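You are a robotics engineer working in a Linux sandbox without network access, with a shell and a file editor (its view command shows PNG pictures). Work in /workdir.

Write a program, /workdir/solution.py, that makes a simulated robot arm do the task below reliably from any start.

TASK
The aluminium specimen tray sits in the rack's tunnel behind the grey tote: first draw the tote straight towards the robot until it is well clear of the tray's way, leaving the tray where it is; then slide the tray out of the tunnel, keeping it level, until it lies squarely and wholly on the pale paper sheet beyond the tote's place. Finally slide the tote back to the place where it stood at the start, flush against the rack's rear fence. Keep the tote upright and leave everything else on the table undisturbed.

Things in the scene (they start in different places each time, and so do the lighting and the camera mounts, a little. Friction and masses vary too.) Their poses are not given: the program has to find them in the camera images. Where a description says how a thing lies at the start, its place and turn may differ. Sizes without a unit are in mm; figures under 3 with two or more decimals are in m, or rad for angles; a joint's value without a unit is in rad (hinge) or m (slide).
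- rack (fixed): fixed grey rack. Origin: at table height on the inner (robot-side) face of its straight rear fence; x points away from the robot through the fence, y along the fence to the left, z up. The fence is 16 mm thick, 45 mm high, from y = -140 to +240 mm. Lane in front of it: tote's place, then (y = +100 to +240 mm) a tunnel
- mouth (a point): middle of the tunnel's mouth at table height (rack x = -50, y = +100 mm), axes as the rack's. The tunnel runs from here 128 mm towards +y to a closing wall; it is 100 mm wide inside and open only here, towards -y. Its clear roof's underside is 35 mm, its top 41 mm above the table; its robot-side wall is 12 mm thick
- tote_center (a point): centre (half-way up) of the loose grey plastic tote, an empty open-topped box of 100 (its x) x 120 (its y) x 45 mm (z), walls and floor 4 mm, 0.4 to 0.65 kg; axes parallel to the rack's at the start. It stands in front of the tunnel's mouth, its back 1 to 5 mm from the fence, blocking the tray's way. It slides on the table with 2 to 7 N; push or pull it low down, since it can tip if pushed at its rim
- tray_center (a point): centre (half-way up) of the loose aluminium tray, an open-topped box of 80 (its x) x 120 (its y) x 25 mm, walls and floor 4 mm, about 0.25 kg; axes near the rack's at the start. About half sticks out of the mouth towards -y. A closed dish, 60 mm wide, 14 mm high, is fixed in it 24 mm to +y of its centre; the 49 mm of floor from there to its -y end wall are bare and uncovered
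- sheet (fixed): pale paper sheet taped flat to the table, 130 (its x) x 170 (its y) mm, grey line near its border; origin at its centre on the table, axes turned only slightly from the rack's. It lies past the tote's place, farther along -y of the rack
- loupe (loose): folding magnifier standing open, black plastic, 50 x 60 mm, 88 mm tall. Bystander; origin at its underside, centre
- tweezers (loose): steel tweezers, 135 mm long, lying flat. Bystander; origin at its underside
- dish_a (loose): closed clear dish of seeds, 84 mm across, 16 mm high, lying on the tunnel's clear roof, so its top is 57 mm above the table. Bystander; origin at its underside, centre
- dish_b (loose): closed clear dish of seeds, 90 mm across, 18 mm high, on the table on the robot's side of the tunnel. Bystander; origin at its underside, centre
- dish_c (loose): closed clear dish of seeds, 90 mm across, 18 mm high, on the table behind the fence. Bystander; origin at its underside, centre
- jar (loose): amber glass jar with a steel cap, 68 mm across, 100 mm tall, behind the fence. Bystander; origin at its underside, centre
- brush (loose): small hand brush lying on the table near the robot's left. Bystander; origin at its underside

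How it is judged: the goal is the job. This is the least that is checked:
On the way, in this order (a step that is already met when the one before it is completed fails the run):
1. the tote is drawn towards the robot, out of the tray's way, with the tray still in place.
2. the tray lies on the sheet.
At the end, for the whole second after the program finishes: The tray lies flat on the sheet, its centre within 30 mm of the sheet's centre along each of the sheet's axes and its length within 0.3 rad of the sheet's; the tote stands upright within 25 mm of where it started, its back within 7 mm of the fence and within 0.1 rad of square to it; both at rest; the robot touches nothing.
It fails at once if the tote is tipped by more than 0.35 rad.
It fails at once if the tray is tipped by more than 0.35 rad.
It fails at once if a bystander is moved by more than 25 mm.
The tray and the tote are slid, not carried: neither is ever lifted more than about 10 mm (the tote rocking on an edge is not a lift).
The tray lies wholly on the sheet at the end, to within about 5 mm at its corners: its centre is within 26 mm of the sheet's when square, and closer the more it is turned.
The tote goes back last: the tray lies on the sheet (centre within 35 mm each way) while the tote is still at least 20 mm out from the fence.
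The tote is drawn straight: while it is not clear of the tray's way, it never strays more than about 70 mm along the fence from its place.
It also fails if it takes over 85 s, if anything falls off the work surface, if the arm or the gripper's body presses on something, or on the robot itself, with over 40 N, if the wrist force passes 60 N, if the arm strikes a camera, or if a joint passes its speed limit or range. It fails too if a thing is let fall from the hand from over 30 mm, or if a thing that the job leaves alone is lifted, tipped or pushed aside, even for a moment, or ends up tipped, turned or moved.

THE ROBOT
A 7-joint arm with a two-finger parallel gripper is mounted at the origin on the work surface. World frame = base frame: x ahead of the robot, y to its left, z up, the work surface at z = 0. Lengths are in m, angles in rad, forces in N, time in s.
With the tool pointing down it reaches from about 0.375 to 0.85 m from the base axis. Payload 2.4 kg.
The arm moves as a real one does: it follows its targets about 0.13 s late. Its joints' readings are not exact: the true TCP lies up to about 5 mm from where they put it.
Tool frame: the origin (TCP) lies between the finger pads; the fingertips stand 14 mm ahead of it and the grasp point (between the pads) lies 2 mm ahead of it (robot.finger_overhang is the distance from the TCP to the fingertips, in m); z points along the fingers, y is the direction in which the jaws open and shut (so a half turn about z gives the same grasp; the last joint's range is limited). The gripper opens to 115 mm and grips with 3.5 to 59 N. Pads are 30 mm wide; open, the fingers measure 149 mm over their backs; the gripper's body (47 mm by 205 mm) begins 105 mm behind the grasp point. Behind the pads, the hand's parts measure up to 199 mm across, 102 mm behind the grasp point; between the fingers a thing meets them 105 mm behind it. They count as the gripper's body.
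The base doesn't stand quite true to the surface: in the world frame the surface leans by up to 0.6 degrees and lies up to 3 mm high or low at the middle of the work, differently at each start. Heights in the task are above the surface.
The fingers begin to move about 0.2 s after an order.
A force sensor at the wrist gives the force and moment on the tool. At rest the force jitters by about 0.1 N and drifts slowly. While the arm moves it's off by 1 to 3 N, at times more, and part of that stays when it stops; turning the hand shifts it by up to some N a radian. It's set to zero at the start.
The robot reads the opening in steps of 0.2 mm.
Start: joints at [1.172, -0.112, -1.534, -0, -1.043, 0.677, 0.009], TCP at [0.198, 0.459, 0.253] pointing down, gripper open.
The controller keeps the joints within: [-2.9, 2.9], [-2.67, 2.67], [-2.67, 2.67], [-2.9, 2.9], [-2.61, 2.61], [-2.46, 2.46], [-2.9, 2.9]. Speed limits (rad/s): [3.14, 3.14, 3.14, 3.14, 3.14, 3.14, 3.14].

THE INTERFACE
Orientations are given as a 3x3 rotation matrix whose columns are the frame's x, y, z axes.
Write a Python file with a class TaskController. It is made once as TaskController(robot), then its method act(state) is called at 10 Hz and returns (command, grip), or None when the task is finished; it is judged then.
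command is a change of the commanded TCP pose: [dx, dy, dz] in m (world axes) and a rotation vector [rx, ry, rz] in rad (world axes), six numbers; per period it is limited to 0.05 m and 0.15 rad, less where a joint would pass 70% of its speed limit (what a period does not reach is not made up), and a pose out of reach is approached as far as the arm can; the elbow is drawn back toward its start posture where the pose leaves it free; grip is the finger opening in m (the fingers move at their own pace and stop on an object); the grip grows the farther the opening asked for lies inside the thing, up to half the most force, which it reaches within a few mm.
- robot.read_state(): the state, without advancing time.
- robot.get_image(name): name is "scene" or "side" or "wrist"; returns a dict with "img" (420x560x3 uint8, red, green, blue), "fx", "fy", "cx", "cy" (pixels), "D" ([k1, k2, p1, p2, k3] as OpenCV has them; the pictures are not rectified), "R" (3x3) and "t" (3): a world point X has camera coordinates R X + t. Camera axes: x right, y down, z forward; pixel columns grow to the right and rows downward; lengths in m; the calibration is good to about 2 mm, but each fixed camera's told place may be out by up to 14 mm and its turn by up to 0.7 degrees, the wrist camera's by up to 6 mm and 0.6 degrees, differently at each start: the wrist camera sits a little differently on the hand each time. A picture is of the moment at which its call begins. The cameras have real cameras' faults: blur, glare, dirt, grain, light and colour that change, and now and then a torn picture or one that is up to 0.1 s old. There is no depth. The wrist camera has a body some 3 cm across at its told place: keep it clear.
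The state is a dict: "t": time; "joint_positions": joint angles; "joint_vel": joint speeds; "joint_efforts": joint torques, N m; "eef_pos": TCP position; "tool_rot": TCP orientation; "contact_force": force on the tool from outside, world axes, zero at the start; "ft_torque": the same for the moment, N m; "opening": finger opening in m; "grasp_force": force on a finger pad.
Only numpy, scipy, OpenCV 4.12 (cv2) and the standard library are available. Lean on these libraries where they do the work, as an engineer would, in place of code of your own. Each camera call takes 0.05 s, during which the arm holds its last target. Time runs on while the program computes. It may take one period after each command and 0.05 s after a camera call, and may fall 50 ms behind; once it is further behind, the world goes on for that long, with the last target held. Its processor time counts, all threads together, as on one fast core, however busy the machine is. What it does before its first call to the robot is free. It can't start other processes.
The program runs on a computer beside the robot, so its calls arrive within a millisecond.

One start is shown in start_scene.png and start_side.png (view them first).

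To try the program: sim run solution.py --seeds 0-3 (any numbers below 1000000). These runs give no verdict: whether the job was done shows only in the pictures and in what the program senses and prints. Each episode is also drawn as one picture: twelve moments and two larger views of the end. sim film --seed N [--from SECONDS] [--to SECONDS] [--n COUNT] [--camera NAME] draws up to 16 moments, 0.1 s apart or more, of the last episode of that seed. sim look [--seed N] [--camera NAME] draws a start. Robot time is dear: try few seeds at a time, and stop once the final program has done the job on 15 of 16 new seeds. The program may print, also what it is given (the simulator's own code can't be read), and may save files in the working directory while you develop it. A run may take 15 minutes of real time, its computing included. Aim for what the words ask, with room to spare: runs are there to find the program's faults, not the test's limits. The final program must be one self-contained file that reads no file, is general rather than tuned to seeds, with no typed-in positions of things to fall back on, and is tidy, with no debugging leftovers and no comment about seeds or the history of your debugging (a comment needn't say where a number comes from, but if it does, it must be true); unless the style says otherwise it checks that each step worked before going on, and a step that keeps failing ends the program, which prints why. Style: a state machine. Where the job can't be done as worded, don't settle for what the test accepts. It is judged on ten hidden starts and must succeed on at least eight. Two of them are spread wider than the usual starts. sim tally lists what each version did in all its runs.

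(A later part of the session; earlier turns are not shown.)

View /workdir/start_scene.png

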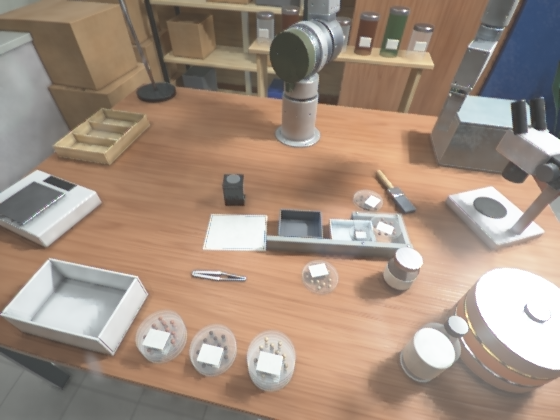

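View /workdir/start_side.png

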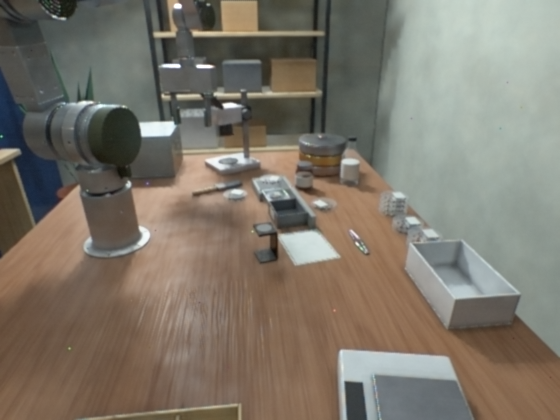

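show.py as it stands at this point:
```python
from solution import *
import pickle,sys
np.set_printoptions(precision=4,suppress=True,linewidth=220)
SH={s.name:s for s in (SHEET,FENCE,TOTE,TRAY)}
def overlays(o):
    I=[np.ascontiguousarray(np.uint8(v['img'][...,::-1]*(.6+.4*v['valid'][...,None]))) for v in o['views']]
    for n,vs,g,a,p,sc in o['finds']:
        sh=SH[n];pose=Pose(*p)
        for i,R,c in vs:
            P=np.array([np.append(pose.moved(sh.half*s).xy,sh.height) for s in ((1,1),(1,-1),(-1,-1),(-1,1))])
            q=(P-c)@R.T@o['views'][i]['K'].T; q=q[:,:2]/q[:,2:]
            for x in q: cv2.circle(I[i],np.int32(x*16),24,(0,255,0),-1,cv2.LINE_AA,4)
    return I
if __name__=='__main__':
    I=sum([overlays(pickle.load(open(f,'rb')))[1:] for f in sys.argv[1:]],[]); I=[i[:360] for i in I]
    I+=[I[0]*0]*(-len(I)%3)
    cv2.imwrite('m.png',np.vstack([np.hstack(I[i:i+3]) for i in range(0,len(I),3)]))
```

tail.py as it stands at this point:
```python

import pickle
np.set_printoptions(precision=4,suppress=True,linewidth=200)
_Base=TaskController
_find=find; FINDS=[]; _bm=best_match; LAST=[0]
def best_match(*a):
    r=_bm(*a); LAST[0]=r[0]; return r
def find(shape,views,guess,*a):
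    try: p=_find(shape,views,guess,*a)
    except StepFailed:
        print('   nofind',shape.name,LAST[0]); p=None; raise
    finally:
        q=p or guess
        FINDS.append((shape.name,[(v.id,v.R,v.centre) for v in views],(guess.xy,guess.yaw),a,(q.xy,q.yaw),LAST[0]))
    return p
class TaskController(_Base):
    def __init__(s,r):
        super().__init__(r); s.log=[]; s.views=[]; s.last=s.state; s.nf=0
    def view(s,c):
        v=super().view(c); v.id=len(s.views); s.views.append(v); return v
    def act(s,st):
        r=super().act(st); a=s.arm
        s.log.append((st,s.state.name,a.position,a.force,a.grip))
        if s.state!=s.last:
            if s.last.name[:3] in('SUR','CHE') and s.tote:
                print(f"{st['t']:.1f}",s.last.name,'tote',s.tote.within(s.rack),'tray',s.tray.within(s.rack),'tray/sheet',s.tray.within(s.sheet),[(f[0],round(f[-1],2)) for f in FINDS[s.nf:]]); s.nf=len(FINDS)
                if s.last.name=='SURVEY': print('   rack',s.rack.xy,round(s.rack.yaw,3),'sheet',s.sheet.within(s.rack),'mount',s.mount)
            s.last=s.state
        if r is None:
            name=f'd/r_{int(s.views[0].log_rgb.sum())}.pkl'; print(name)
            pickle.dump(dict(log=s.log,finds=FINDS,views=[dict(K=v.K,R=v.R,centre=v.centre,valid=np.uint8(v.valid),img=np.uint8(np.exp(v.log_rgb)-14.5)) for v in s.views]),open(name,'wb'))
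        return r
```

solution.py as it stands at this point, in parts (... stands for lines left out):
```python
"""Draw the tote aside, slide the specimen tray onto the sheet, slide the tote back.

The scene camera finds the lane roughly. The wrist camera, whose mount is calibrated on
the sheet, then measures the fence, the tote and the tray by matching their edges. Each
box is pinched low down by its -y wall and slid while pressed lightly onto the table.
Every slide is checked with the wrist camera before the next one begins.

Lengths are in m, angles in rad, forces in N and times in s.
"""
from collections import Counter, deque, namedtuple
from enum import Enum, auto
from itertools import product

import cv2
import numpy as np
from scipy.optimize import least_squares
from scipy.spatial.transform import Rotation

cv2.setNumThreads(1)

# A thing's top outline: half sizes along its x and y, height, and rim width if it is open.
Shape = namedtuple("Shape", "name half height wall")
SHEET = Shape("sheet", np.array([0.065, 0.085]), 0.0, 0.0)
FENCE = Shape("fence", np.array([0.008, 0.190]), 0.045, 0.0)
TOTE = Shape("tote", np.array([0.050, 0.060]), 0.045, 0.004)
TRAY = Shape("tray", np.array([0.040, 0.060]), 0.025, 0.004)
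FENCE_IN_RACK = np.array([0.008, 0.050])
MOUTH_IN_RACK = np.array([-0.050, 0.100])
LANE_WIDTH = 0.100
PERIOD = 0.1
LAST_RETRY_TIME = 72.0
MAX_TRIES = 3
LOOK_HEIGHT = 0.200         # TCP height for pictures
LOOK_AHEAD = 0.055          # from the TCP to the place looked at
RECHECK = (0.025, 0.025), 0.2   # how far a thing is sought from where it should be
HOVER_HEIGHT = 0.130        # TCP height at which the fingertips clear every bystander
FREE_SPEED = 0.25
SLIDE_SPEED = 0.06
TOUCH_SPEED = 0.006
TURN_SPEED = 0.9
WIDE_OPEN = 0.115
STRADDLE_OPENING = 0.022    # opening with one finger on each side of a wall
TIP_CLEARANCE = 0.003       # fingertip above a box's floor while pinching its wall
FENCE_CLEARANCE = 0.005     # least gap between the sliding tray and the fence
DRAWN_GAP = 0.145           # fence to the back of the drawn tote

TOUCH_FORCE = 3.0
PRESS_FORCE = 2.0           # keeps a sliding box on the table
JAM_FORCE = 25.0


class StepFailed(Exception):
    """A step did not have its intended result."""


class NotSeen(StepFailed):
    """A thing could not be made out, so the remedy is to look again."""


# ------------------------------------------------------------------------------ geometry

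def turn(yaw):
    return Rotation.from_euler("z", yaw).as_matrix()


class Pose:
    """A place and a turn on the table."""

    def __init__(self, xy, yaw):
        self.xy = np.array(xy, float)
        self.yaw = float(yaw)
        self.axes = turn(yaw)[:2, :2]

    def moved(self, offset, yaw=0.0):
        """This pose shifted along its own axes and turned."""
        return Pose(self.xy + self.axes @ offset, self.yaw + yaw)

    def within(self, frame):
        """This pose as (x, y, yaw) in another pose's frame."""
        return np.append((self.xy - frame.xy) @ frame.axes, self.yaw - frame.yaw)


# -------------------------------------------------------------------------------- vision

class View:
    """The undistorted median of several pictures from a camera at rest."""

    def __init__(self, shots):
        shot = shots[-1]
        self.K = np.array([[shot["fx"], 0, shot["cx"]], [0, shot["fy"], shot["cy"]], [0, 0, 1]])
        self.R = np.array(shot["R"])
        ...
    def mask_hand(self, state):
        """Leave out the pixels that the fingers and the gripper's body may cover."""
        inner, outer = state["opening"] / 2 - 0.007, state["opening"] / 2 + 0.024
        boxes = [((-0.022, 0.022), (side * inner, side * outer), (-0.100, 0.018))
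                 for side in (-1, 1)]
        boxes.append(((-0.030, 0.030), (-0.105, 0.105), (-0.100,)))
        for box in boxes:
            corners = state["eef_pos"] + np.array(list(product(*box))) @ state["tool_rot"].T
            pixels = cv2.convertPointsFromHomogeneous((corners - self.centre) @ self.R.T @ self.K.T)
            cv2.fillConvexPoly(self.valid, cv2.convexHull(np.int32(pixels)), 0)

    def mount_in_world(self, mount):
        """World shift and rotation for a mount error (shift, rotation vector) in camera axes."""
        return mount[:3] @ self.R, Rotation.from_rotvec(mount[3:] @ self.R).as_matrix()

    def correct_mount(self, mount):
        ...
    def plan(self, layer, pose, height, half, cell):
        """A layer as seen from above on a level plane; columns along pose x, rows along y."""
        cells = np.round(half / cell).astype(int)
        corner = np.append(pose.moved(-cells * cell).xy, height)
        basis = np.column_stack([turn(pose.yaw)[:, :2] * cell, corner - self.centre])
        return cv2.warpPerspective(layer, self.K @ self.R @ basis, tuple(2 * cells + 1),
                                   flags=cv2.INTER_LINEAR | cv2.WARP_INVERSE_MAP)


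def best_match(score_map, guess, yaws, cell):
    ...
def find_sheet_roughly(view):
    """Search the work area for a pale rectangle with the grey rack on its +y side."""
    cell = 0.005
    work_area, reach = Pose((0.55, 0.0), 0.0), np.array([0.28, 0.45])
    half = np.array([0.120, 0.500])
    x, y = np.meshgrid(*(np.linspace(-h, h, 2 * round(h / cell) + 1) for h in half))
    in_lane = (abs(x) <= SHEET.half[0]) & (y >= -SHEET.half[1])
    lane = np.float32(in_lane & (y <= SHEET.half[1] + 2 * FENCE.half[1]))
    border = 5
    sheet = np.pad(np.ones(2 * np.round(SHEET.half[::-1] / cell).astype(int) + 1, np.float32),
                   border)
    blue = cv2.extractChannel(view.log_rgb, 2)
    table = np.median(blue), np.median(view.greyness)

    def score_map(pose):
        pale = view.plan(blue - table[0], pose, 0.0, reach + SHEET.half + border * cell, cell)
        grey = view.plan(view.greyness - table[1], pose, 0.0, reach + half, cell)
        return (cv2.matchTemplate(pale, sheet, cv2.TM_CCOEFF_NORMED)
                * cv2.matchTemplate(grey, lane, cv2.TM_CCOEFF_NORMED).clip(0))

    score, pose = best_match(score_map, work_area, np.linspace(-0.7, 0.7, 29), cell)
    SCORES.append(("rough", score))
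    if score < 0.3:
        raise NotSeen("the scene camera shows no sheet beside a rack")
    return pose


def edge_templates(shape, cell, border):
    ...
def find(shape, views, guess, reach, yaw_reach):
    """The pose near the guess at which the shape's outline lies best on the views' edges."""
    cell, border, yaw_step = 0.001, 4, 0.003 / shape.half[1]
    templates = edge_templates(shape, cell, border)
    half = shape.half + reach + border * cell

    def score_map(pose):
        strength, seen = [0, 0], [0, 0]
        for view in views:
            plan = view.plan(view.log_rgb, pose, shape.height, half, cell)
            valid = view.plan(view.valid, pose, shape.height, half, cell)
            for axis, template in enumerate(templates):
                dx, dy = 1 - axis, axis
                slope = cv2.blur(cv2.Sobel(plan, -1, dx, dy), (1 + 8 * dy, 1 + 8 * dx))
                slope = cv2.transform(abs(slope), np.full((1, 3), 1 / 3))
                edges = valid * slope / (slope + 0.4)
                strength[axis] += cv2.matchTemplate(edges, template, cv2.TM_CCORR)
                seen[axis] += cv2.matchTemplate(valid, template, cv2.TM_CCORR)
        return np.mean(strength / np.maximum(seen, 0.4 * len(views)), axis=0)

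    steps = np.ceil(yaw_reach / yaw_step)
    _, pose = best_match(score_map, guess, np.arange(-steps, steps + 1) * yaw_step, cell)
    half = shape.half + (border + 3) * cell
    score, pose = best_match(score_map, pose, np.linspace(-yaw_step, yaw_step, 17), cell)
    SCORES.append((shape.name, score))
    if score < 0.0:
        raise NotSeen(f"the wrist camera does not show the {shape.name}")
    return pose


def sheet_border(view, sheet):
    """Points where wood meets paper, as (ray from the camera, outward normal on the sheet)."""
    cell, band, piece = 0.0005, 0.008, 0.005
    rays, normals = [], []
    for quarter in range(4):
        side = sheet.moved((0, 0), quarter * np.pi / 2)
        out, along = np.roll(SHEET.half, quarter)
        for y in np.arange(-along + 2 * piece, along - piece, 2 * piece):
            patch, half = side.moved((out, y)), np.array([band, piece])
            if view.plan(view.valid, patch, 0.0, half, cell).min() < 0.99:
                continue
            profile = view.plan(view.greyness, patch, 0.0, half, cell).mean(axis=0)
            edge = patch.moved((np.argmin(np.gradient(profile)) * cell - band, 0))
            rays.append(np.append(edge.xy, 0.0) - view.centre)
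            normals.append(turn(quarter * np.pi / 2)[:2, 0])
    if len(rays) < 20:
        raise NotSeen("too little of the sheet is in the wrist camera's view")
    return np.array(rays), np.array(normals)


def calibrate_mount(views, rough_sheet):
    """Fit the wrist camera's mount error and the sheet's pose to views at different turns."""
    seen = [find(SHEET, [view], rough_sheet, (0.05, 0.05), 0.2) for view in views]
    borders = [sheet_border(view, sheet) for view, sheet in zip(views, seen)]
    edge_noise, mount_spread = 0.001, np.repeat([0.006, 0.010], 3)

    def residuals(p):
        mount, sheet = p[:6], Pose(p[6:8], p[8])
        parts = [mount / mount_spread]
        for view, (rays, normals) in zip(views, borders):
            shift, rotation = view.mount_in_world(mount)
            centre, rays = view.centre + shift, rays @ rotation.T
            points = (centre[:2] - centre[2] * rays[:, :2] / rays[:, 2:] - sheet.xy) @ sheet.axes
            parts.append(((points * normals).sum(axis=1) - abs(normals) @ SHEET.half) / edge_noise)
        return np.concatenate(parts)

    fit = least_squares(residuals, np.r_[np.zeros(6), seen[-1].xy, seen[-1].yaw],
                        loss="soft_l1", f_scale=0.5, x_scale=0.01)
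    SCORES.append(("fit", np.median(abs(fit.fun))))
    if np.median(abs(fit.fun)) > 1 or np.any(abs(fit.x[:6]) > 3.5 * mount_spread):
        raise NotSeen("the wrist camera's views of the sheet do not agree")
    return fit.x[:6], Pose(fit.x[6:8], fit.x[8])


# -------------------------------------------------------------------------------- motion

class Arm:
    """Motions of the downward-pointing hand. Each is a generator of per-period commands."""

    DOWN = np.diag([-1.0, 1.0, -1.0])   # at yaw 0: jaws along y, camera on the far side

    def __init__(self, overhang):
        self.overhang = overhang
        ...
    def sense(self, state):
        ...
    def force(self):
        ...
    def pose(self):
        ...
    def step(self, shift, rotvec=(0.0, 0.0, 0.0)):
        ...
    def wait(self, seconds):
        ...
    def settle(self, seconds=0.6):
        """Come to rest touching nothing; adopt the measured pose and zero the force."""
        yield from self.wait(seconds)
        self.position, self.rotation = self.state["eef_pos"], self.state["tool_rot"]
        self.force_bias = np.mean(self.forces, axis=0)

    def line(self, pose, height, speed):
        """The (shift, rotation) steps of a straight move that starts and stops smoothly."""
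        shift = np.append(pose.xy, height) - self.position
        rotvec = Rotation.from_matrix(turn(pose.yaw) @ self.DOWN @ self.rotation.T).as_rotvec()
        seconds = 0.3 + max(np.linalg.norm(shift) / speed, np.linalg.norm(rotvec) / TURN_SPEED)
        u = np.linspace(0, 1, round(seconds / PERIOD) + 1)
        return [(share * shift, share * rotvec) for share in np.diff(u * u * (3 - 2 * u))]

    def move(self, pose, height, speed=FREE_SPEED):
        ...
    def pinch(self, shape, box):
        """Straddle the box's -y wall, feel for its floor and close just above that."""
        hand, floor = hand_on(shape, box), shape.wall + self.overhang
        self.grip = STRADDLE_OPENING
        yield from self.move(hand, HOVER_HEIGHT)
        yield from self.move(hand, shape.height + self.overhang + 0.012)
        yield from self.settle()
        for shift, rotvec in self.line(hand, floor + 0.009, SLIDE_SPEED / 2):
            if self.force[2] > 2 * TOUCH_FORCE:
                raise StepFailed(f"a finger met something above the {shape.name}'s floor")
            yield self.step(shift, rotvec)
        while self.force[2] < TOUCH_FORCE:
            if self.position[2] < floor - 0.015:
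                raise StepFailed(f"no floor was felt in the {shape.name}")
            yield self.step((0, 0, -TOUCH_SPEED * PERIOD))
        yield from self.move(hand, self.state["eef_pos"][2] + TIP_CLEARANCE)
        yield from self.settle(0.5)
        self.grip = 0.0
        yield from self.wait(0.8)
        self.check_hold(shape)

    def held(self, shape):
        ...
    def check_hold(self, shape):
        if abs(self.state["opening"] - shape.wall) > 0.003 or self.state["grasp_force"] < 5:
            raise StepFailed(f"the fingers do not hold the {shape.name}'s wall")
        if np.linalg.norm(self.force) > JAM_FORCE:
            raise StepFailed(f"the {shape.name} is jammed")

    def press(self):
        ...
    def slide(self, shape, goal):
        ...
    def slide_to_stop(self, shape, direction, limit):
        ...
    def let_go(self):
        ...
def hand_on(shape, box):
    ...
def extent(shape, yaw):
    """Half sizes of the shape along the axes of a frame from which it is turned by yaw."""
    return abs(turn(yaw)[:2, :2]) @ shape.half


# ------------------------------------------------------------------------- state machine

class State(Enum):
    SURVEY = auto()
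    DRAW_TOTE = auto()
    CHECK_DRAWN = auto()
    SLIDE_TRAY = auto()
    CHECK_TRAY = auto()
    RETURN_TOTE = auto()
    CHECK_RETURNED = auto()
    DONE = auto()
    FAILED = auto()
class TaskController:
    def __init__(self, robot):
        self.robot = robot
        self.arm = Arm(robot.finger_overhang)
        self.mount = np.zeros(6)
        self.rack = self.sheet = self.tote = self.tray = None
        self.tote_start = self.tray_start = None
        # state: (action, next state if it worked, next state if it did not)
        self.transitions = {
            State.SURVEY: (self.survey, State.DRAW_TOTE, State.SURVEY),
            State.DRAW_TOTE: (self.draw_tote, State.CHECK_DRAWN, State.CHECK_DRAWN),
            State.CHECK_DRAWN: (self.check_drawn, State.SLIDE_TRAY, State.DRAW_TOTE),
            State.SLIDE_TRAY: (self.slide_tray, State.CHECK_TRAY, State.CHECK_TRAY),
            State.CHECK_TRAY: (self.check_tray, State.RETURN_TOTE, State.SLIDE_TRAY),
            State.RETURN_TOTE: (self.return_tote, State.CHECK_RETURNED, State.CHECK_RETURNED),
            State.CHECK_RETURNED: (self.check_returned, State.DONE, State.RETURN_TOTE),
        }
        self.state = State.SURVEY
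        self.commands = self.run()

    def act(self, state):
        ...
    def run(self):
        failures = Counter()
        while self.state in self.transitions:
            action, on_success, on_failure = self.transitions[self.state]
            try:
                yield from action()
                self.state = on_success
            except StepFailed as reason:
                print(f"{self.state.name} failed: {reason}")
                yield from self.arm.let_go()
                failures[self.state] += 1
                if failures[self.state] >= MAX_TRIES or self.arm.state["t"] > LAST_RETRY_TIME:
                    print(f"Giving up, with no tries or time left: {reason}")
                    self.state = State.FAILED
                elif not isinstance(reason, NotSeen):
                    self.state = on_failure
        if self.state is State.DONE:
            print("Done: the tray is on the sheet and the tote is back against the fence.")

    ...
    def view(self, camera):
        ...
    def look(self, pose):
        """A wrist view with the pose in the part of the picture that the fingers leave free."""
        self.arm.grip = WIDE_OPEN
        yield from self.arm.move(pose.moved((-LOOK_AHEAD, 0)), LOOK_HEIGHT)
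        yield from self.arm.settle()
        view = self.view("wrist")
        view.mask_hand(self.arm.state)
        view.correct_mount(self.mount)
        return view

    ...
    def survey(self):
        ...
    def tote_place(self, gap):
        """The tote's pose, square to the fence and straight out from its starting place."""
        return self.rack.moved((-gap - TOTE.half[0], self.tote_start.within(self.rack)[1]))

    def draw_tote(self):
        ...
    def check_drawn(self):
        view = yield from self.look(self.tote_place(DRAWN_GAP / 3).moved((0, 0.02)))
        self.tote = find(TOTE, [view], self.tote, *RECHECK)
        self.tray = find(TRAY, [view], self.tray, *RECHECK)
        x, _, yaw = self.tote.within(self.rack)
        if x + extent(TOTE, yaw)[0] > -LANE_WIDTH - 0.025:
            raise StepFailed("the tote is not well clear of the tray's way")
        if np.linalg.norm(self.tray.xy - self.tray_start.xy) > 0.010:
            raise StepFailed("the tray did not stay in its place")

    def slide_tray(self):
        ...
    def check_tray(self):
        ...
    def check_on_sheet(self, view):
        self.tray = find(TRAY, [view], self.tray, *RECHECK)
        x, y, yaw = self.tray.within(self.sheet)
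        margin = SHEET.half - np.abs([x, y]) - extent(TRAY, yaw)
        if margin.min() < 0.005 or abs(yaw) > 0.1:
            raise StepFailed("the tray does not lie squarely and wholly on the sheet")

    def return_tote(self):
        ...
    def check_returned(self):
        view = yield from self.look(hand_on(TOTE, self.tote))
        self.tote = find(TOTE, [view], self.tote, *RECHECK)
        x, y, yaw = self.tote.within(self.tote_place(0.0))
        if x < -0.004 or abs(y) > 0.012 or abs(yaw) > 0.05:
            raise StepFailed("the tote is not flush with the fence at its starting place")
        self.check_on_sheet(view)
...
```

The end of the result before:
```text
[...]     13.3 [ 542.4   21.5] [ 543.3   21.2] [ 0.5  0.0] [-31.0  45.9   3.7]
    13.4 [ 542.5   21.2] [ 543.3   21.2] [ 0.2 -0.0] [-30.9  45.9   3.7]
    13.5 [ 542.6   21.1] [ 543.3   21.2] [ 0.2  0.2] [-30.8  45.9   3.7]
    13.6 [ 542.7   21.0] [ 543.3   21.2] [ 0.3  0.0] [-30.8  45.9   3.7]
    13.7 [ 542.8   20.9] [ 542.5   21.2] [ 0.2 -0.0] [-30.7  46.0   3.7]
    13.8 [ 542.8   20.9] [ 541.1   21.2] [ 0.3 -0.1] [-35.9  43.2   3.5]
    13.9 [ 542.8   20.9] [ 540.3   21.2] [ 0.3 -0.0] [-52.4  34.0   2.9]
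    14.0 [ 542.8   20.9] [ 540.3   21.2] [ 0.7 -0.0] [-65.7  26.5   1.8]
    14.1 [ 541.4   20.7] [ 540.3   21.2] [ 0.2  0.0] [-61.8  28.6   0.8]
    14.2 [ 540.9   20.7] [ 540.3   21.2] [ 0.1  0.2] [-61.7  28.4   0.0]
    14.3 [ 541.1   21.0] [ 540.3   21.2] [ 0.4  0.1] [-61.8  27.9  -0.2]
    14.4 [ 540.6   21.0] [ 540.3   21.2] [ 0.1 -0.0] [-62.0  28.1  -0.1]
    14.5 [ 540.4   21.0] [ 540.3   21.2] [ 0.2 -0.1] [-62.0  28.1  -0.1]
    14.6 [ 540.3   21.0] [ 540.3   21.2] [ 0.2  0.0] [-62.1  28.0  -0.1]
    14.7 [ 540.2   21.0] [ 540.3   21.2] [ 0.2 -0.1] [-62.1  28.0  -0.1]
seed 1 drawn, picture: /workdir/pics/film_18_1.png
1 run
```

```bash
cd /workdir; cat > solution.py <<'E'
"""Draw the tote aside, slide the specimen tray onto the sheet, slide the tote back.

The scene camera finds the lane roughly. The wrist camera, whose mount is calibrated on
the sheet, then measures the rack, the tote and the tray by matching their edges.

Both boxes are towed rather than clamped, so they stay on the table under their own
weight: the tote by two spread fingers low down inside it, the tray by its end wall,
held loosely between the pads. Each slide is checked with the wrist camera.

Lengths are in m, angles in rad, forces in N and times in s.
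"""
from collections import Counter, deque, namedtuple
from enum import Enum, auto
from itertools import product

import cv2
import numpy as np
from scipy.optimize import least_squares
from scipy.spatial.transform import Rotation

cv2.setNumThreads(1)

# A thing's top outline: half sizes along its x and y, height, and rim width if it is open.
Shape = namedtuple("Shape", "name half height wall")
SHEET = Shape("sheet", np.array([0.065, 0.085]), 0.0, 0.0)
TOTE = Shape("tote", np.array([0.050, 0.060]), 0.045, 0.004)
TRAY = Shape("tray", np.array([0.040, 0.060]), 0.025, 0.004)

# The rack's dimensions, in its own frame.
FENCE_HEIGHT = 0.045
FENCE_BACK = 0.016
FENCE_START, FENCE_END = -0.140, 0.240
MOUTH = np.array([-0.050, 0.100])
LANE_WIDTH = 0.100

PERIOD = 0.1
MAX_TRIES = 3
LAST_RETRY_TIME = 70.0

LOOK_HEIGHT = 0.200         # TCP height for pictures
LOOK_AHEAD = 0.055          # from the TCP to the place looked at
HOVER_HEIGHT = 0.130        # TCP height at which the fingertips clear every bystander
TIP_CLEARANCE = 0.007       # fingertips above a box's floor while towing it

FREE_SPEED = 0.25
SLIDE_SPEED = 0.06
ENTRY_SPEED = 0.03
TOUCH_SPEED = 0.006
TURN_SPEED = 0.9

PAD_WIDTH = 0.030
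WIDE_OPEN = 0.115
TOTE_OPENING = 0.054        # fingers spread inside the tote
STRADDLE_OPENING = 0.024    # one finger on each side of the tray's end wall
WALL_PLAY = 0.001           # left between the pads and that wall while towing

TOUCH_FORCE = 3.0
STOP_FORCE = 6.0
JAM_FORCE = 25.0

DRAWN_GAP = 0.145           # from the fence to the back of the drawn tote
FENCE_CLEARANCE = 0.006     # least gap between the sliding tray and the fence

CELL = 0.001                # resolution of the wrist camera's searches
SIDES = list(product((0, 1), (-1, 1)))  # a rectangle's sides as (axis, sign) of their normals


class StepFailed(Exception):
    """A step did not have its intended result."""


class NotSeen(StepFailed):
    """A thing could not be made out, so the remedy is to look again."""


# ------------------------------------------------------------------------------ geometry

def turn(yaw):
    return Rotation.from_euler("z", yaw).as_matrix()


def extent(shape, yaw):
    """Half sizes of the shape along the axes of a frame from which it is turned by yaw."""
    return abs(turn(yaw)[:2, :2]) @ shape.half


class Pose:
    """A place and a turn on the table."""

    def __init__(self, xy, yaw):
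        self.xy = np.array(xy, float)
        self.yaw = float(yaw)
        self.axes = turn(yaw)[:2, :2]

    def moved(self, offset, yaw=0.0):
        """This pose shifted along its own axes and turned."""
        return Pose(self.xy + self.axes @ offset, self.yaw + yaw)

    def within(self, frame):
        """This pose as (x, y, yaw) in another pose's frame."""
        return np.append((self.xy - frame.xy) @ frame.axes, self.yaw - frame.yaw)


# -------------------------------------------------------------------------------- vision

def cells(length, cell=CELL):
    return np.round(np.divide(length, cell)).astype(int)


class View:
    """The undistorted median of several pictures from a camera at rest."""

    def __init__(self, shots):
        shot = shots[-1]
        self.K = np.array([[shot["fx"], 0, shot["cx"]], [0, shot["fy"], shot["cy"]], [0, 0, 1]])
        self.R = np.array(shot["R"])
        self.centre = -self.R.T @ shot["t"]
        raw = np.median([s["img"] for s in shots], axis=0).astype(np.float32)
        layers = cv2.undistort(np.dstack([raw, np.ones_like(raw[..., 0])]), self.K,
                               np.array(shot["D"]))
        self.valid = cv2.erode(np.float32(layers[..., 3] > 0.99), np.ones((7, 7)), borderValue=0)
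        self.log_rgb = np.log(layers[..., :3] + 15)
        # Blue against red: low on the wooden table, high on grey and white things.
        self.greyness = self.log_rgb[..., 2] - self.log_rgb[..., 0]

    def mask_hand(self, state):
        """Leave out the pixels that the fingers and the gripper's body may cover."""
        inner, outer = state["opening"] / 2 - 0.007, state["opening"] / 2 + 0.024
        boxes = [((-0.020, 0.020), (side * inner, side * outer), (-0.100, 0.016))
                 for side in (-1, 1)]
        boxes.append(((-0.028, 0.028), (-0.105, 0.105), (-0.103,)))
        for box in boxes:
            corners = state["eef_pos"] + np.array(list(product(*box))) @ state["tool_rot"].T
            pixels = cv2.convertPointsFromHomogeneous((corners - self.centre) @ (self.K @ self.R).T)
            cv2.fillConvexPoly(self.valid, cv2.convexHull(np.int32(pixels)), 0)

    def mount_in_world(self, mount):
        """World shift and rotation for a mount error (shift, rotation vector) in camera axes."""
        return mount[:3] @ self.R, Rotation.from_rotvec(mount[3:] @ self.R).as_matrix()

    def correct_mount(self, mount):
        shift, rotation = self.mount_in_world(mount)
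        self.centre, self.R = self.centre + shift, self.R @ rotation.T

    def plan(self, layer, pose, height, half, cell=CELL):
        """A layer as seen from above on a level plane; columns along pose x, rows along y."""
        size = cells(half, cell)
        corner = np.append(pose.moved(-size * cell).xy, height)
        basis = np.column_stack([turn(pose.yaw)[:, :2] * cell, corner - self.centre])
        return cv2.warpPerspective(layer, self.K @ self.R @ basis, tuple(2 * size + 1),
                                   flags=cv2.INTER_LINEAR | cv2.WARP_INVERSE_MAP)


def search(score_map, guess, reach, yaw_reach, yaw_step, cell=CELL):
    """The best (score, pose) near the guess, found coarsely in yaw and then finely.

    score_map(pose, reach) scores every shift of the pose within reach along its axes.
    """
    def best(around, shifts, yaws):
        matches = []
        for yaw in yaws:
            pose = around.moved((0, 0), yaw)
            scores = score_map(pose, np.array(shifts))
            _, score, _, place = cv2.minMaxLoc(scores)
            matches.append((score, pose.moved((place - np.array(scores.shape[::-1]) // 2) * cell)))
        return max(matches, key=lambda match: match[0])

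    steps = np.ceil(yaw_reach / yaw_step)
    _, coarse = best(guess, reach, np.arange(-steps, steps + 1) * yaw_step)
    return best(coarse, (3 * cell, 3 * cell), np.linspace(-yaw_step, yaw_step, 13))


def find_sheet_roughly(view):
    """Search the arm's work area for a pale rectangle with the grey rack on its +y side."""
    cell, border = 0.005, 0.025
    sheet = np.pad(np.ones(2 * cells(SHEET.half[::-1], cell) + 1, np.float32), cells(border, cell))
    half = np.array([0.120, 0.500])
    x, y = np.meshgrid(*(np.linspace(-h, h, 2 * cells(h, cell) + 1) for h in half))
    lane = np.float32((abs(x) <= SHEET.half[0]) & (y >= -SHEET.half[1])
                      & (y <= SHEET.half[1] + FENCE_END - FENCE_START))
    paleness = view.log_rgb[..., 2] - np.median(view.log_rgb[..., 2])
    greyness = view.greyness - np.median(view.greyness)

    def score_map(pose, reach):
        pale = view.plan(paleness, pose, 0.0, reach + SHEET.half + border, cell)
        grey = view.plan(greyness, pose, 0.0, reach + half, cell)
        return (cv2.matchTemplate(pale, sheet, cv2.TM_CCOEFF_NORMED)
                * cv2.matchTemplate(grey, lane, cv2.TM_CCOEFF_NORMED).clip(0))

    work_area, work_area_half = Pose((0.55, 0.0), 0.0), (0.35, 0.50)
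    score, pose = search(score_map, work_area, work_area_half, 0.7, 0.05, cell)
    if score < 0.25:
        raise NotSeen("the scene camera shows no sheet beside a rack")
    return pose


def find_rack(views, guess, reach, yaw_reach):
    """Match the rack's back and ends, where its grey top stands out against the wood."""
    band = 0.003
    half = np.array([LANE_WIDTH, FENCE_END + 2 * band])
    template = np.zeros(2 * cells(half[::-1]) + 1, np.float32)
    for grown in np.linspace(-band, band, 2 * cells(band) + 1):
        back, start, end = FENCE_BACK + grown, FENCE_START - grown, FENCE_END + grown
        path = np.array([(0, start), (back, start), (back, end), (-LANE_WIDTH, end)])
        cv2.polylines(template, [cells(path + half)], False, -float(np.sign(cells(grown))))
    template /= abs(template).sum() / 2

    def score_map(pose, reach):
        scores = []
        for view in views:
            grey = view.plan(view.greyness, pose, FENCE_HEIGHT, half + reach)
            valid = view.plan(view.valid, pose, FENCE_HEIGHT, half + reach)
            contrast = (grey - cv2.blur(grey, (11, 11))) * cv2.erode(valid, np.ones((11, 11)))
            scores.append(cv2.matchTemplate(np.tanh(contrast / 0.1), template, cv2.TM_CCORR))
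        return np.mean(scores, axis=0)

    score, pose = search(score_map, guess, reach, yaw_reach, 0.015)
    if score < 0.1:
        raise NotSeen("the wrist camera does not show the rack")
    return pose


def side_template(shape, axis, sign, border):
    """A picture of the outer and inner edge of one side of the outline, summing to one."""
    centre = cells(shape.half + border)
    template = np.zeros(2 * centre[::-1] + 1, np.float32)
    ends = np.roll([(sign, -1), (sign, 1)], axis, axis=1)
    for inset in (0.0, shape.wall):
        cv2.line(template, *(centre + ends * cells(shape.half - inset)), 1)
    return template / template.sum()


def edge_strength(plan, axis):
    """From 0 to 1: how clearly each cell lies on a straight edge that faces along the axis."""
    dx, dy = 1 - axis, axis
    slope = cv2.blur(cv2.Sobel(plan, -1, dx, dy), (1 + 8 * dy, 1 + 8 * dx))
    slope = cv2.transform(abs(slope), np.full((1, 3), 1 / 3))
    return slope / (slope + 0.4)


def find(shape, views, guess, reach=(0.030, 0.030), yaw_reach=0.2):
    """The pose near the guess at which all four sides of the outline lie on edges."""
    border = 0.004
    templates = [side_template(shape, axis, sign, border) for axis, sign in SIDES]

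    def score_map(pose, reach):
        half = shape.half + border + reach
        edges = seen = 0
        for view in views:
            plan = view.plan(view.log_rgb, pose, shape.height, half)
            valid = view.plan(view.valid, pose, shape.height, half)
            edges += valid * np.array([edge_strength(plan, axis) for axis in (0, 1)])
            seen += valid
        sides = [cv2.matchTemplate(edges[axis], template, cv2.TM_CCORR).clip(0)
                 / cv2.matchTemplate(seen, template, cv2.TM_CCORR).clip(0.6)
                 for (axis, _), template in zip(SIDES, templates)]
        return np.prod(sides, axis=0) ** (1 / len(sides))

    score, pose = search(score_map, guess, reach, yaw_reach, 0.03)
    if score < 0.3:
        raise NotSeen(f"the wrist camera does not show the {shape.name}")
    return pose


def sheet_border(view, sheet):
    """Points where wood meets paper, as (ray from the camera, outward normal on the sheet)."""
    cell, band, piece = 0.0005, 0.008, 0.005
    rays, normals = [], []
    for quarter in range(4):
        side = sheet.moved((0, 0), quarter * np.pi / 2)
        out, along = np.roll(SHEET.half, quarter)
        for y in np.arange(-along + 2 * piece, along - piece, 2 * piece):
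            patch = side.moved((out, y))
            if view.plan(view.valid, patch, 0.0, (band, piece), cell).min() < 0.99:
                continue
            profile = view.plan(view.greyness, patch, 0.0, (band, piece), cell).mean(axis=0)
            edge = patch.moved((np.argmin(np.gradient(profile)) * cell - band, 0))
            rays.append(np.append(edge.xy, 0.0) - view.centre)
            normals.append(turn(quarter * np.pi / 2)[:2, 0])
    if len(rays) < 20:
        raise NotSeen("too little of the sheet is in the wrist camera's view")
    return np.array(rays), np.array(normals)


def calibrate_mount(views, rough_sheet):
    """Fit the wrist camera's mount error and the sheet's pose to views at different turns."""
    seen = [find(SHEET, [view], rough_sheet, (0.05, 0.05)) for view in views]
    borders = [sheet_border(view, sheet) for view, sheet in zip(views, seen)]
    edge_noise, mount_spread = 0.001, np.repeat([0.006, 0.010], 3)

    def residuals(p):
        mount, sheet = p[:6], Pose(p[6:8], p[8])
        parts = [mount / mount_spread]
        for view, (rays, normals) in zip(views, borders):
            shift, rotation = view.mount_in_world(mount)
            centre, rays = view.centre + shift, rays @ rotation.T
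            points = (centre[:2] - centre[2] * rays[:, :2] / rays[:, 2:] - sheet.xy) @ sheet.axes
            parts.append(((points * normals).sum(axis=1) - abs(normals) @ SHEET.half) / edge_noise)
        return np.concatenate(parts)

    fit = least_squares(residuals, np.r_[np.zeros(6), seen[-1].xy, seen[-1].yaw],
                        loss="soft_l1", f_scale=0.5, x_scale=0.01)
    if np.median(abs(fit.fun)) > 1 or np.any(abs(fit.x[:6]) > 4 * mount_spread):
        raise NotSeen("the wrist camera's views of the sheet do not agree")
    return fit.x[:6], Pose(fit.x[6:8], fit.x[8])


# -------------------------------------------------------------------------------- motion

class Arm:
    """Motions of the downward-pointing hand. Each is a generator of per-period commands."""

    DOWN = np.diag([-1.0, 1.0, -1.0])   # at yaw 0: jaws along y, camera on the far side

    def __init__(self):
        self.state = None
        self.position = self.rotation = None    # the commanded TCP pose
        self.grip = WIDE_OPEN
        self.forces = deque(maxlen=3)
        self.force_bias = np.zeros(3)

    def sense(self, state):
        self.state = state
        self.forces.append(state["contact_force"])

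    @property
    def force(self):
        return self.forces[-1] - self.force_bias

    @property
    def pose(self):
        """The hand's measured place and turn."""
        jaws = self.state["tool_rot"][:, 1]
        return Pose(self.state["eef_pos"][:2], np.arctan2(-jaws[0], jaws[1]))

    def step(self, shift, rotvec=(0.0, 0.0, 0.0)):
        self.position = self.position + shift
        self.rotation = Rotation.from_rotvec(rotvec).as_matrix() @ self.rotation
        return np.concatenate([shift, rotvec])

    def wait(self, seconds):
        for _ in range(round(seconds / PERIOD)):
            yield np.zeros(6)

    def settle(self):
        """Come to rest touching nothing; adopt the measured pose and zero the force."""
        yield from self.wait(0.7)
        self.position, self.rotation = self.state["eef_pos"], self.state["tool_rot"]
        self.force_bias = np.mean(self.forces, axis=0)

    def set_grip(self, opening):
        self.grip = opening
        yield from self.wait(0.6)

    def line(self, pose, height, speed):
        """The (shift, rotation) steps of a straight move that starts and stops smoothly."""
        shift = np.append(pose.xy, height) - self.position
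        rotvec = Rotation.from_matrix(turn(pose.yaw) @ self.DOWN @ self.rotation.T).as_rotvec()
        seconds = 0.3 + max(np.linalg.norm(shift) / speed, np.linalg.norm(rotvec) / TURN_SPEED)
        u = np.linspace(0, 1, round(seconds / PERIOD) + 1)
        return [(share * shift, share * rotvec) for share in np.diff(u * u * (3 - 2 * u))]

    def move(self, pose, height, speed=FREE_SPEED):
        for shift, rotvec in self.line(pose, height, speed):
            yield self.step(shift, rotvec)

    def guarded_move(self, pose, height, speed, force_limit, complaint):
        for shift, rotvec in self.line(pose, height, speed):
            if np.linalg.norm(self.force) > force_limit:
                raise StepFailed(complaint)
            yield self.step(shift, rotvec)

    def creep(self, direction, distance, force, complaint):
        """Move slowly until something resists with the given force."""
        for _ in range(round(distance / TOUCH_SPEED / PERIOD)):
            if -self.force @ direction > force:
                return
            yield self.step(direction * TOUCH_SPEED * PERIOD)
        raise StepFailed(complaint)


# ------------------------------------------------------------------------- state machine

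class State(Enum):
    SURVEY = auto()
    DRAW_TOTE = auto()
    CHECK_DRAWN = auto()
    SLIDE_TRAY = auto()
    CHECK_TRAY = auto()
    RETURN_TOTE = auto()
    CHECK_RETURNED = auto()
    DONE = auto()
    FAILED = auto()


class TaskController:
    # The hand in a box's frame: against the tote's back wall, and on the tray's end wall.
    AT_TOTE_BACK = np.array([TOTE.half[0] - TOTE.wall - PAD_WIDTH / 2, 0.0])
    AT_TRAY_END = np.array([0.0, TRAY.wall / 2 - TRAY.half[1]])

    def __init__(self, robot):
        self.robot = robot
        self.arm = Arm()
        self.mount = np.zeros(6)
        self.rack = self.sheet = self.tote = self.tray = None
        self.tote_start = self.tray_start = None
        self.tow_height = None
        # state: (action, next state if it worked, next state if it did not)
        self.transitions = {
            State.SURVEY: (self.survey, State.DRAW_TOTE, State.SURVEY),
            State.DRAW_TOTE: (self.draw_tote, State.CHECK_DRAWN, State.CHECK_DRAWN),
            State.CHECK_DRAWN: (self.check_drawn, State.SLIDE_TRAY, State.DRAW_TOTE),
            State.SLIDE_TRAY: (self.slide_tray, State.CHECK_TRAY, State.CHECK_TRAY),
            State.CHECK_TRAY: (self.check_tray, State.RETURN_TOTE, State.SLIDE_TRAY),
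            State.RETURN_TOTE: (self.return_tote, State.CHECK_RETURNED, State.CHECK_RETURNED),
            State.CHECK_RETURNED: (self.check_returned, State.DONE, State.RETURN_TOTE),
        }
        self.state = State.SURVEY
        self.commands = self.run()

    def act(self, state):
        self.arm.sense(state)
        command = next(self.commands, None)
        return None if command is None else (command, self.arm.grip)

    def run(self):
        failures = Counter()
        while self.state in self.transitions:
            action, on_success, on_failure = self.transitions[self.state]
            try:
                yield from action()
                self.state = on_success
            except StepFailed as reason:
                print(f"{self.state.name} failed: {reason}")
                failures[self.state] += 1
                if failures[self.state] >= MAX_TRIES or self.arm.state["t"] > LAST_RETRY_TIME:
                    print(f"Giving up, with no tries or time left: {reason}")
                    self.state = State.FAILED
                elif not isinstance(reason, NotSeen):
                    self.state = on_failure
        if self.state is State.DONE:
            print("Done: the tray is on the sheet and the tote is back against the fence.")

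    # States

    def survey(self):
        yield from self.arm.settle()
        rough = find_sheet_roughly(self.view("scene"))
        self.mount = np.zeros(6)
        across = yield from self.look(rough.moved((0, LOOK_AHEAD / 2), np.pi / 2))
        along = yield from self.look(rough.moved((0, SHEET.half[1] / 4)))
        self.mount, self.sheet = calibrate_mount([across, along], rough)
        along.correct_mount(self.mount)

        rack = self.sheet.moved((LANE_WIDTH / 2, SHEET.half[1] - FENCE_START))
        lane = yield from self.look(rack.moved((MOUTH[0], (FENCE_START + FENCE_END) / 2)))
        self.rack = find_rack([along, lane], rack, (0.07, 0.07), 0.2)
        self.tray = find(TRAY, [lane], self.rack.moved(MOUTH), (0.012, 0.035), 0.15)
        leeway = 0.040
        tote_y = self.tray.within(self.rack)[1] - TRAY.half[1] - leeway - TOTE.half[1]
        self.tote = find(TOTE, [along, lane], self.rack.moved((-TOTE.half[0] - 0.003, tote_y)),
                         (0.008, leeway), 0.06)
        self.tote_start, self.tray_start = self.tote, self.tray

    def draw_tote(self):
        yield from self.approach(TOTE, self.tote, TOTE_OPENING)
        try:
            yield from self.feel_tote_floor()
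            yield from self.tow(TOTE, self.tote_place(DRAWN_GAP).moved(-self.AT_TOTE_BACK))
        finally:
            yield from self.leave_tote()

    def check_drawn(self):
        view = yield from self.look(self.tote.moved((LOOK_AHEAD / 2, 0)))
        self.tote = find(TOTE, [view], self.tote)
        x, _, yaw = self.tote.within(self.rack)
        if x + extent(TOTE, yaw)[0] > 0.015 - DRAWN_GAP:
            raise StepFailed("the tote is not well clear of the tray's way")
        view = yield from self.look(self.tray.moved(self.AT_TRAY_END / 2))
        self.tray = find(TRAY, [view], self.tray)
        if np.linalg.norm(self.tray.xy - self.tray_start.xy) > 0.010:
            raise NotSeen("the tray is no longer in its place")

    def slide_tray(self):
        x, y, yaw = self.sheet.within(self.rack)
        goal = self.rack.moved((min(x, -extent(TRAY, yaw)[0] - FENCE_CLEARANCE), y), yaw)
        outside = self.rack.moved(MOUTH - (0, TRAY.half[1] + 0.020))
        hand = self.tray.moved(self.AT_TRAY_END)
        yield from self.approach(TRAY, hand, STRADDLE_OPENING)
        try:
            yield from self.enter(TRAY, hand, self.tow_height)
            yield from self.cage_tray_wall()
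            if self.tray.within(outside)[1] > 0:
                yield from self.tow(TRAY, outside.moved(self.AT_TRAY_END))
            yield from self.tow(TRAY, goal.moved(self.AT_TRAY_END))
        finally:
            yield from self.leave_tray()

    def check_tray(self):
        view = yield from self.look(self.tray)
        self.tray = find(TRAY, [view], self.tray)
        if not self.tray_on_sheet():
            raise StepFailed("the tray does not lie squarely and wholly on the sheet")

    def return_tote(self):
        to_fence = np.append(self.rack.axes[:, 0], 0.0)
        yield from self.approach(TOTE, self.tote, TOTE_OPENING)
        try:
            yield from self.enter(TOTE, self.tote, self.tow_height)
            yield from self.tow(TOTE, self.tote_place(0.006).moved(self.AT_TOTE_BACK))
            friction = np.clip(-self.arm.force @ to_fence, 2.0, 9.0)
            yield from self.arm.creep(to_fence, 0.020, friction + STOP_FORCE,
                                      "the tote did not meet the fence")
        finally:
            yield from self.leave_tote()

    def check_returned(self):
        view = yield from self.look(self.tote.moved((0, -TOTE.half[1])))
        self.tote = find(TOTE, [view], self.tote)
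        self.rack = find_rack([view], self.rack, (0.005, 0.005), 0.0)
        x, y, yaw = self.tote.within(self.tote_place(0.0))
        if x < -0.004 or abs(y) > 0.012 or abs(yaw) > 0.05:
            raise StepFailed("the tote is not flush with the fence at its starting place")
        self.tray = find(TRAY, [view], self.tray)
        if not self.tray_on_sheet():
            raise NotSeen("the tray is no longer on the sheet")

    # Places

    def tote_place(self, gap):
        """The tote's pose, square to the fence and straight out from its starting place."""
        return self.rack.moved((-gap - TOTE.half[0], self.tote_start.within(self.rack)[1]))

    def tray_on_sheet(self):
        x, y, yaw = self.tray.within(self.sheet)
        margins = SHEET.half - np.abs([x, y]) - extent(TRAY, yaw)
        return margins.min() > 0.003 and abs(yaw) < 0.1

    # Looking

    def view(self, camera):
        return View([self.robot.get_image(camera) for _ in range(3)])

    def look(self, pose):
        """A wrist view with the pose in the part of the picture that the fingers leave free."""
        self.arm.grip = WIDE_OPEN
        yield from self.arm.move(pose.moved((-LOOK_AHEAD, 0)), LOOK_HEIGHT)
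        yield from self.arm.settle()
        view = self.view("wrist")
        view.mask_hand(self.arm.state)
        view.correct_mount(self.mount)
        return view

    # Handling

    def approach(self, shape, hand, opening):
        """Stop with the fingertips a little above the box's rim."""
        self.arm.grip = opening
        yield from self.arm.move(hand, HOVER_HEIGHT)
        yield from self.arm.move(hand, shape.height + self.robot.finger_overhang + 0.018,
                                 FREE_SPEED / 2)
        yield from self.arm.settle()

    def enter(self, shape, hand, height):
        yield from self.arm.guarded_move(hand, height, ENTRY_SPEED, STOP_FORCE,
                                         f"a finger met something above the {shape.name}'s floor")

    def tow(self, shape, hand):
        yield from self.arm.guarded_move(hand, self.tow_height, SLIDE_SPEED, JAM_FORCE,
                                         f"the {shape.name} is jammed")

    def feel_tote_floor(self):
        """Take the towing height from a light touch on the tote's floor."""
        yield from self.enter(TOTE, self.tote, TOTE.wall + self.robot.finger_overhang + 0.010)
        yield from self.arm.creep(np.array([0.0, 0.0, -1.0]), 0.025, TOUCH_FORCE,
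                                  "no floor was felt in the tote")
        self.tow_height = self.arm.state["eef_pos"][2] + TIP_CLEARANCE
        # Rise higher first: the joints' friction swallows a small reversal.
        yield from self.arm.move(self.tote, self.tow_height + 0.006, SLIDE_SPEED)
        yield from self.arm.wait(0.2)
        yield from self.arm.move(self.tote, self.tow_height, ENTRY_SPEED)

    def cage_tray_wall(self):
        """Close on the tray's end wall to prove that it is there, then loosen the hold."""
        yield from self.arm.wait(0.2)
        yield from self.arm.set_grip(TRAY.wall / 4)
        opening = self.arm.state["opening"]
        if abs(opening - TRAY.wall) > TRAY.wall / 2:
            raise StepFailed("the fingers did not close on the tray's end wall")
        yield from self.arm.set_grip(opening + WALL_PLAY)

    def leave_tote(self):
        """Step back from whichever wall the fingers have pushed, and rise."""
        x, y, _ = self.arm.pose.within(self.tote)
        free_travel = np.clip(x, -self.AT_TOTE_BACK[0], self.AT_TOTE_BACK[0])
        self.tote = self.tote.moved((x - free_travel, y))
        hand = self.tote.moved((free_travel / 2, 0))
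        yield from self.arm.move(hand, self.arm.state["eef_pos"][2], SLIDE_SPEED)
        yield from self.arm.move(hand, HOVER_HEIGHT, FREE_SPEED / 2)

    def leave_tray(self):
        yield from self.arm.set_grip(STRADDLE_OPENING)
        self.tray = self.arm.pose.moved(-self.AT_TRAY_END)
        yield from self.arm.move(self.arm.pose, HOVER_HEIGHT, FREE_SPEED / 2)
E
cat > tail.py <<'E'

import pickle
np.set_printoptions(precision=4,suppress=True,linewidth=200)
_Base=TaskController
FINDS=[]; _search=search; LAST=[0,None]
def search(*a):
    r=_search(*a); LAST[:]=r; return r
def _rec(name,fn,pre,views,guess,a):
    try: return fn(*pre,views,guess,*a)
    except StepFailed:
        print('   nofind',name,LAST[0]); raise
    finally:
        FINDS.append((name,[(v.id,v.R,v.centre) for v in views],(guess.xy,guess.yaw),a,(LAST[1].xy,LAST[1].yaw),LAST[0]))
_find,_fr=find,find_rack
def find(shape,views,guess,*a): return _rec(shape.name,_find,(shape,),views,guess,a)
def find_rack(views,guess,*a): return _rec('rack',_fr,(),views,guess,a)
class TaskController(_Base):
    def __init__(s,r):
        super().__init__(r); s.log=[]; s.views=[]; s.last=s.state; s.nf=0
    def view(s,c):
        v=super().view(c); v.id=len(s.views); s.views.append(v); return v
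    def act(s,st):
        r=super().act(st); a=s.arm
        s.log.append((st,s.state.name,a.position,a.force,a.grip))
        if s.state!=s.last:
            if s.last.name[:3] in('SUR','CHE') and s.tote:
                print(f"{st['t']:.1f}",s.last.name,'tote',s.tote.within(s.rack),*(('tray',s.tray.within(s.rack)) if s.last.name in('SURVEY','CHECK_DRAWN') else ('tray/sheet',s.tray.within(s.sheet))),*[f'{f[0]}:{f[-1]:.2f}' for f in FINDS[s.nf:]]); s.nf=len(FINDS)
                if s.last.name=='SURVEY': print('   rack',s.rack.xy,round(s.rack.yaw,3),'sheet',s.sheet.within(s.rack),'mount',s.mount)
            s.last=s.state
        if r is None:
            name=f'd/r_{int(s.views[0].log_rgb.sum())}.pkl'; print(name,'tow',s.tow_height,'min radius',round(min(np.hypot(*l[0]['eef_pos'][:2]) for l in s.log),3))
            pickle.dump(dict(log=s.log,finds=FINDS,views=[dict(K=v.K,R=v.R,centre=v.centre,valid=np.uint8(v.valid),img=np.uint8(np.exp(v.log_rgb)-14.5)) for v in s.views]),open(name,'wb'))
        return r
E
cat > show.py <<'E'
from solution import *
import solution, pickle,sys
np.set_printoptions(precision=4,suppress=True,linewidth=220)
SH={s.name:s for s in (SHEET,TOTE,TRAY)}
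def mk(d,R=None,c=None):
    v=View.__new__(View); v.K=d['K']; v.R=d['R'] if R is None else R; v.centre=d['centre'] if c is None else c
    v.valid=np.float32(d['valid']); v.log_rgb=np.log(np.float32(d['img'])+15); v.greyness=v.log_rgb[...,2]-v.log_rgb[...,0]; return v
def overlays(o):
    I=[np.ascontiguousarray(np.uint8(v['img'][...,::-1]*(.6+.4*v['valid'][...,None]))) for v in o['views']]
    for n,vs,g,a,p,sc in o['finds']:
        pose=Pose(*p)
        if n=='rack': pts,h=[(0,-.14),(.016,-.14),(.016,.24),(-.112,.24)],.045
        else: pts,h=[SH[n].half*s for s in ((1,1),(1,-1),(-1,-1),(-1,1))],SH[n].height
        for i,R,c in vs:
            P=np.array([np.append(pose.moved(s).xy,h) for s in pts])
            q=(P-c)@R.T@o['views'][i]['K'].T; q=q[:,:2]/q[:,2:]
            for x in q: cv2.circle(I[i],np.int32(x*16),24,(0,255,0),-1,cv2.LINE_AA,4)
    return I
def sheet(I,n=3):
    I=[i[:300] for i in I]; I+=[I[0]*0]*(-len(I)%n)
    cv2.imwrite('m.png',np.vstack([np.hstack(I[i:i+n]) for i in range(0,len(I),n)]))
if __name__=='__main__':
    sheet(sum([overlays(pickle.load(open(f,'rb')))[2:] for f in sys.argv[1:]],[]))
E
cat > t2.py <<'E'
from show import *
import time,glob
_s=solution.search
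def S(*a):
    t=time.time(); r=_s(*a); print('  score',round(r[0],3),'t',round(time.time()-t,2),end=' '); return r
solution.search=S
o=pickle.load(open('d/r_3439782.pkl','rb')); V=[mk(d) for d in o['views']]
sh=find(SHEET,[V[2]],Pose(*o['finds'][1][4]))
g=sh.moved((.05,.225)); r=find_rack(V[2:4],g,(.07,.07),.2); print(sh.within(r))
print(find(TRAY,[V[3]],r.moved(MOUTH)).within(r)); print(find(TOTE,V[2:4],r.moved((-.05,-.05))).within(r))
print(find_rack([V[2]],r,(.005,.005),0).within(r))
for d in ((-.05,.03),(-.05,.18),(-.05,-.12),(-.1,-.05)):
  for s in (TOTE,TRAY):
    try: find(s,[V[3]],r.moved(d)); print('decoy',s.name)
    except NotSeen: print('rejected')
for f in sorted(glob.glob('d/p*')): p=find_sheet_roughly(View([pickle.load(open(f,'rb'))['scene']])); print(p.xy,round(p.yaw,3))
E
python3 t2.py
```

```text
  score 0.773 t 0.35   score 0.967 t 0.76 [-0.0547 -0.2216 -0.0075]
  score 0.634 t 0.23 [-0.048  0.096  0.   ]
  score 0.59 t 0.28 [-0.053 -0.048  0.01 ]
  score 0.601 t 0.07 [-0.     0.001 -0.005]
  score 0.361 t 0.24 decoy tote
  score 0.364 t 0.21 decoy tray
  score 0.369 t 0.25 decoy tote
  score 0.322 t 0.24 decoy tray
  score 0.206 t 0.25 rejected
  score 0.166 t 0.22 rejected
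  score 0.401 t 0.24 decoy tote
  score 0.338 t 0.22 decoy tray
  score 0.627 t 0.11 [ 0.5671 -0.1543] -0.125
  score 0.698 t 0.09 [ 0.5363 -0.1243] -0.158
  score 0.659 t 0.1 [ 0.5752 -0.0964] -0.083
  score 0.419 t 0.1 [ 0.505 -0.315] -0.008
  score 0.644 t 0.09 [ 0.4786 -0.1713] -0.158
  score 0.628 t 0.1 [ 0.4394 -0.2968] -0.133
  score 0.578 t 0.09 [ 0.4476 -0.2424] -0.142
  score 0.637 t 0.09 [ 0.4679 -0.0409] -0.042
  score 0.721 t 0.1 [ 0.4281 -0.0631] -0.117
  score 0.648 t 0.1 [ 0.5166 -0.082 ] -0.075
  score 0.496 t 0.1 [ 0.6164 -0.2773] 0.217
  score 0.74 t 0.1 [ 0.4117 -0.0448] -0.125
  score 0.699 t 0.09 [ 0.4534 -0.0302] -0.025
  score 0.678 t 0.09 [ 0.4333 -0.2706] -0.142
  score 0.729 t 0.08 [ 0.5403 -0.053 ] 0.192
```

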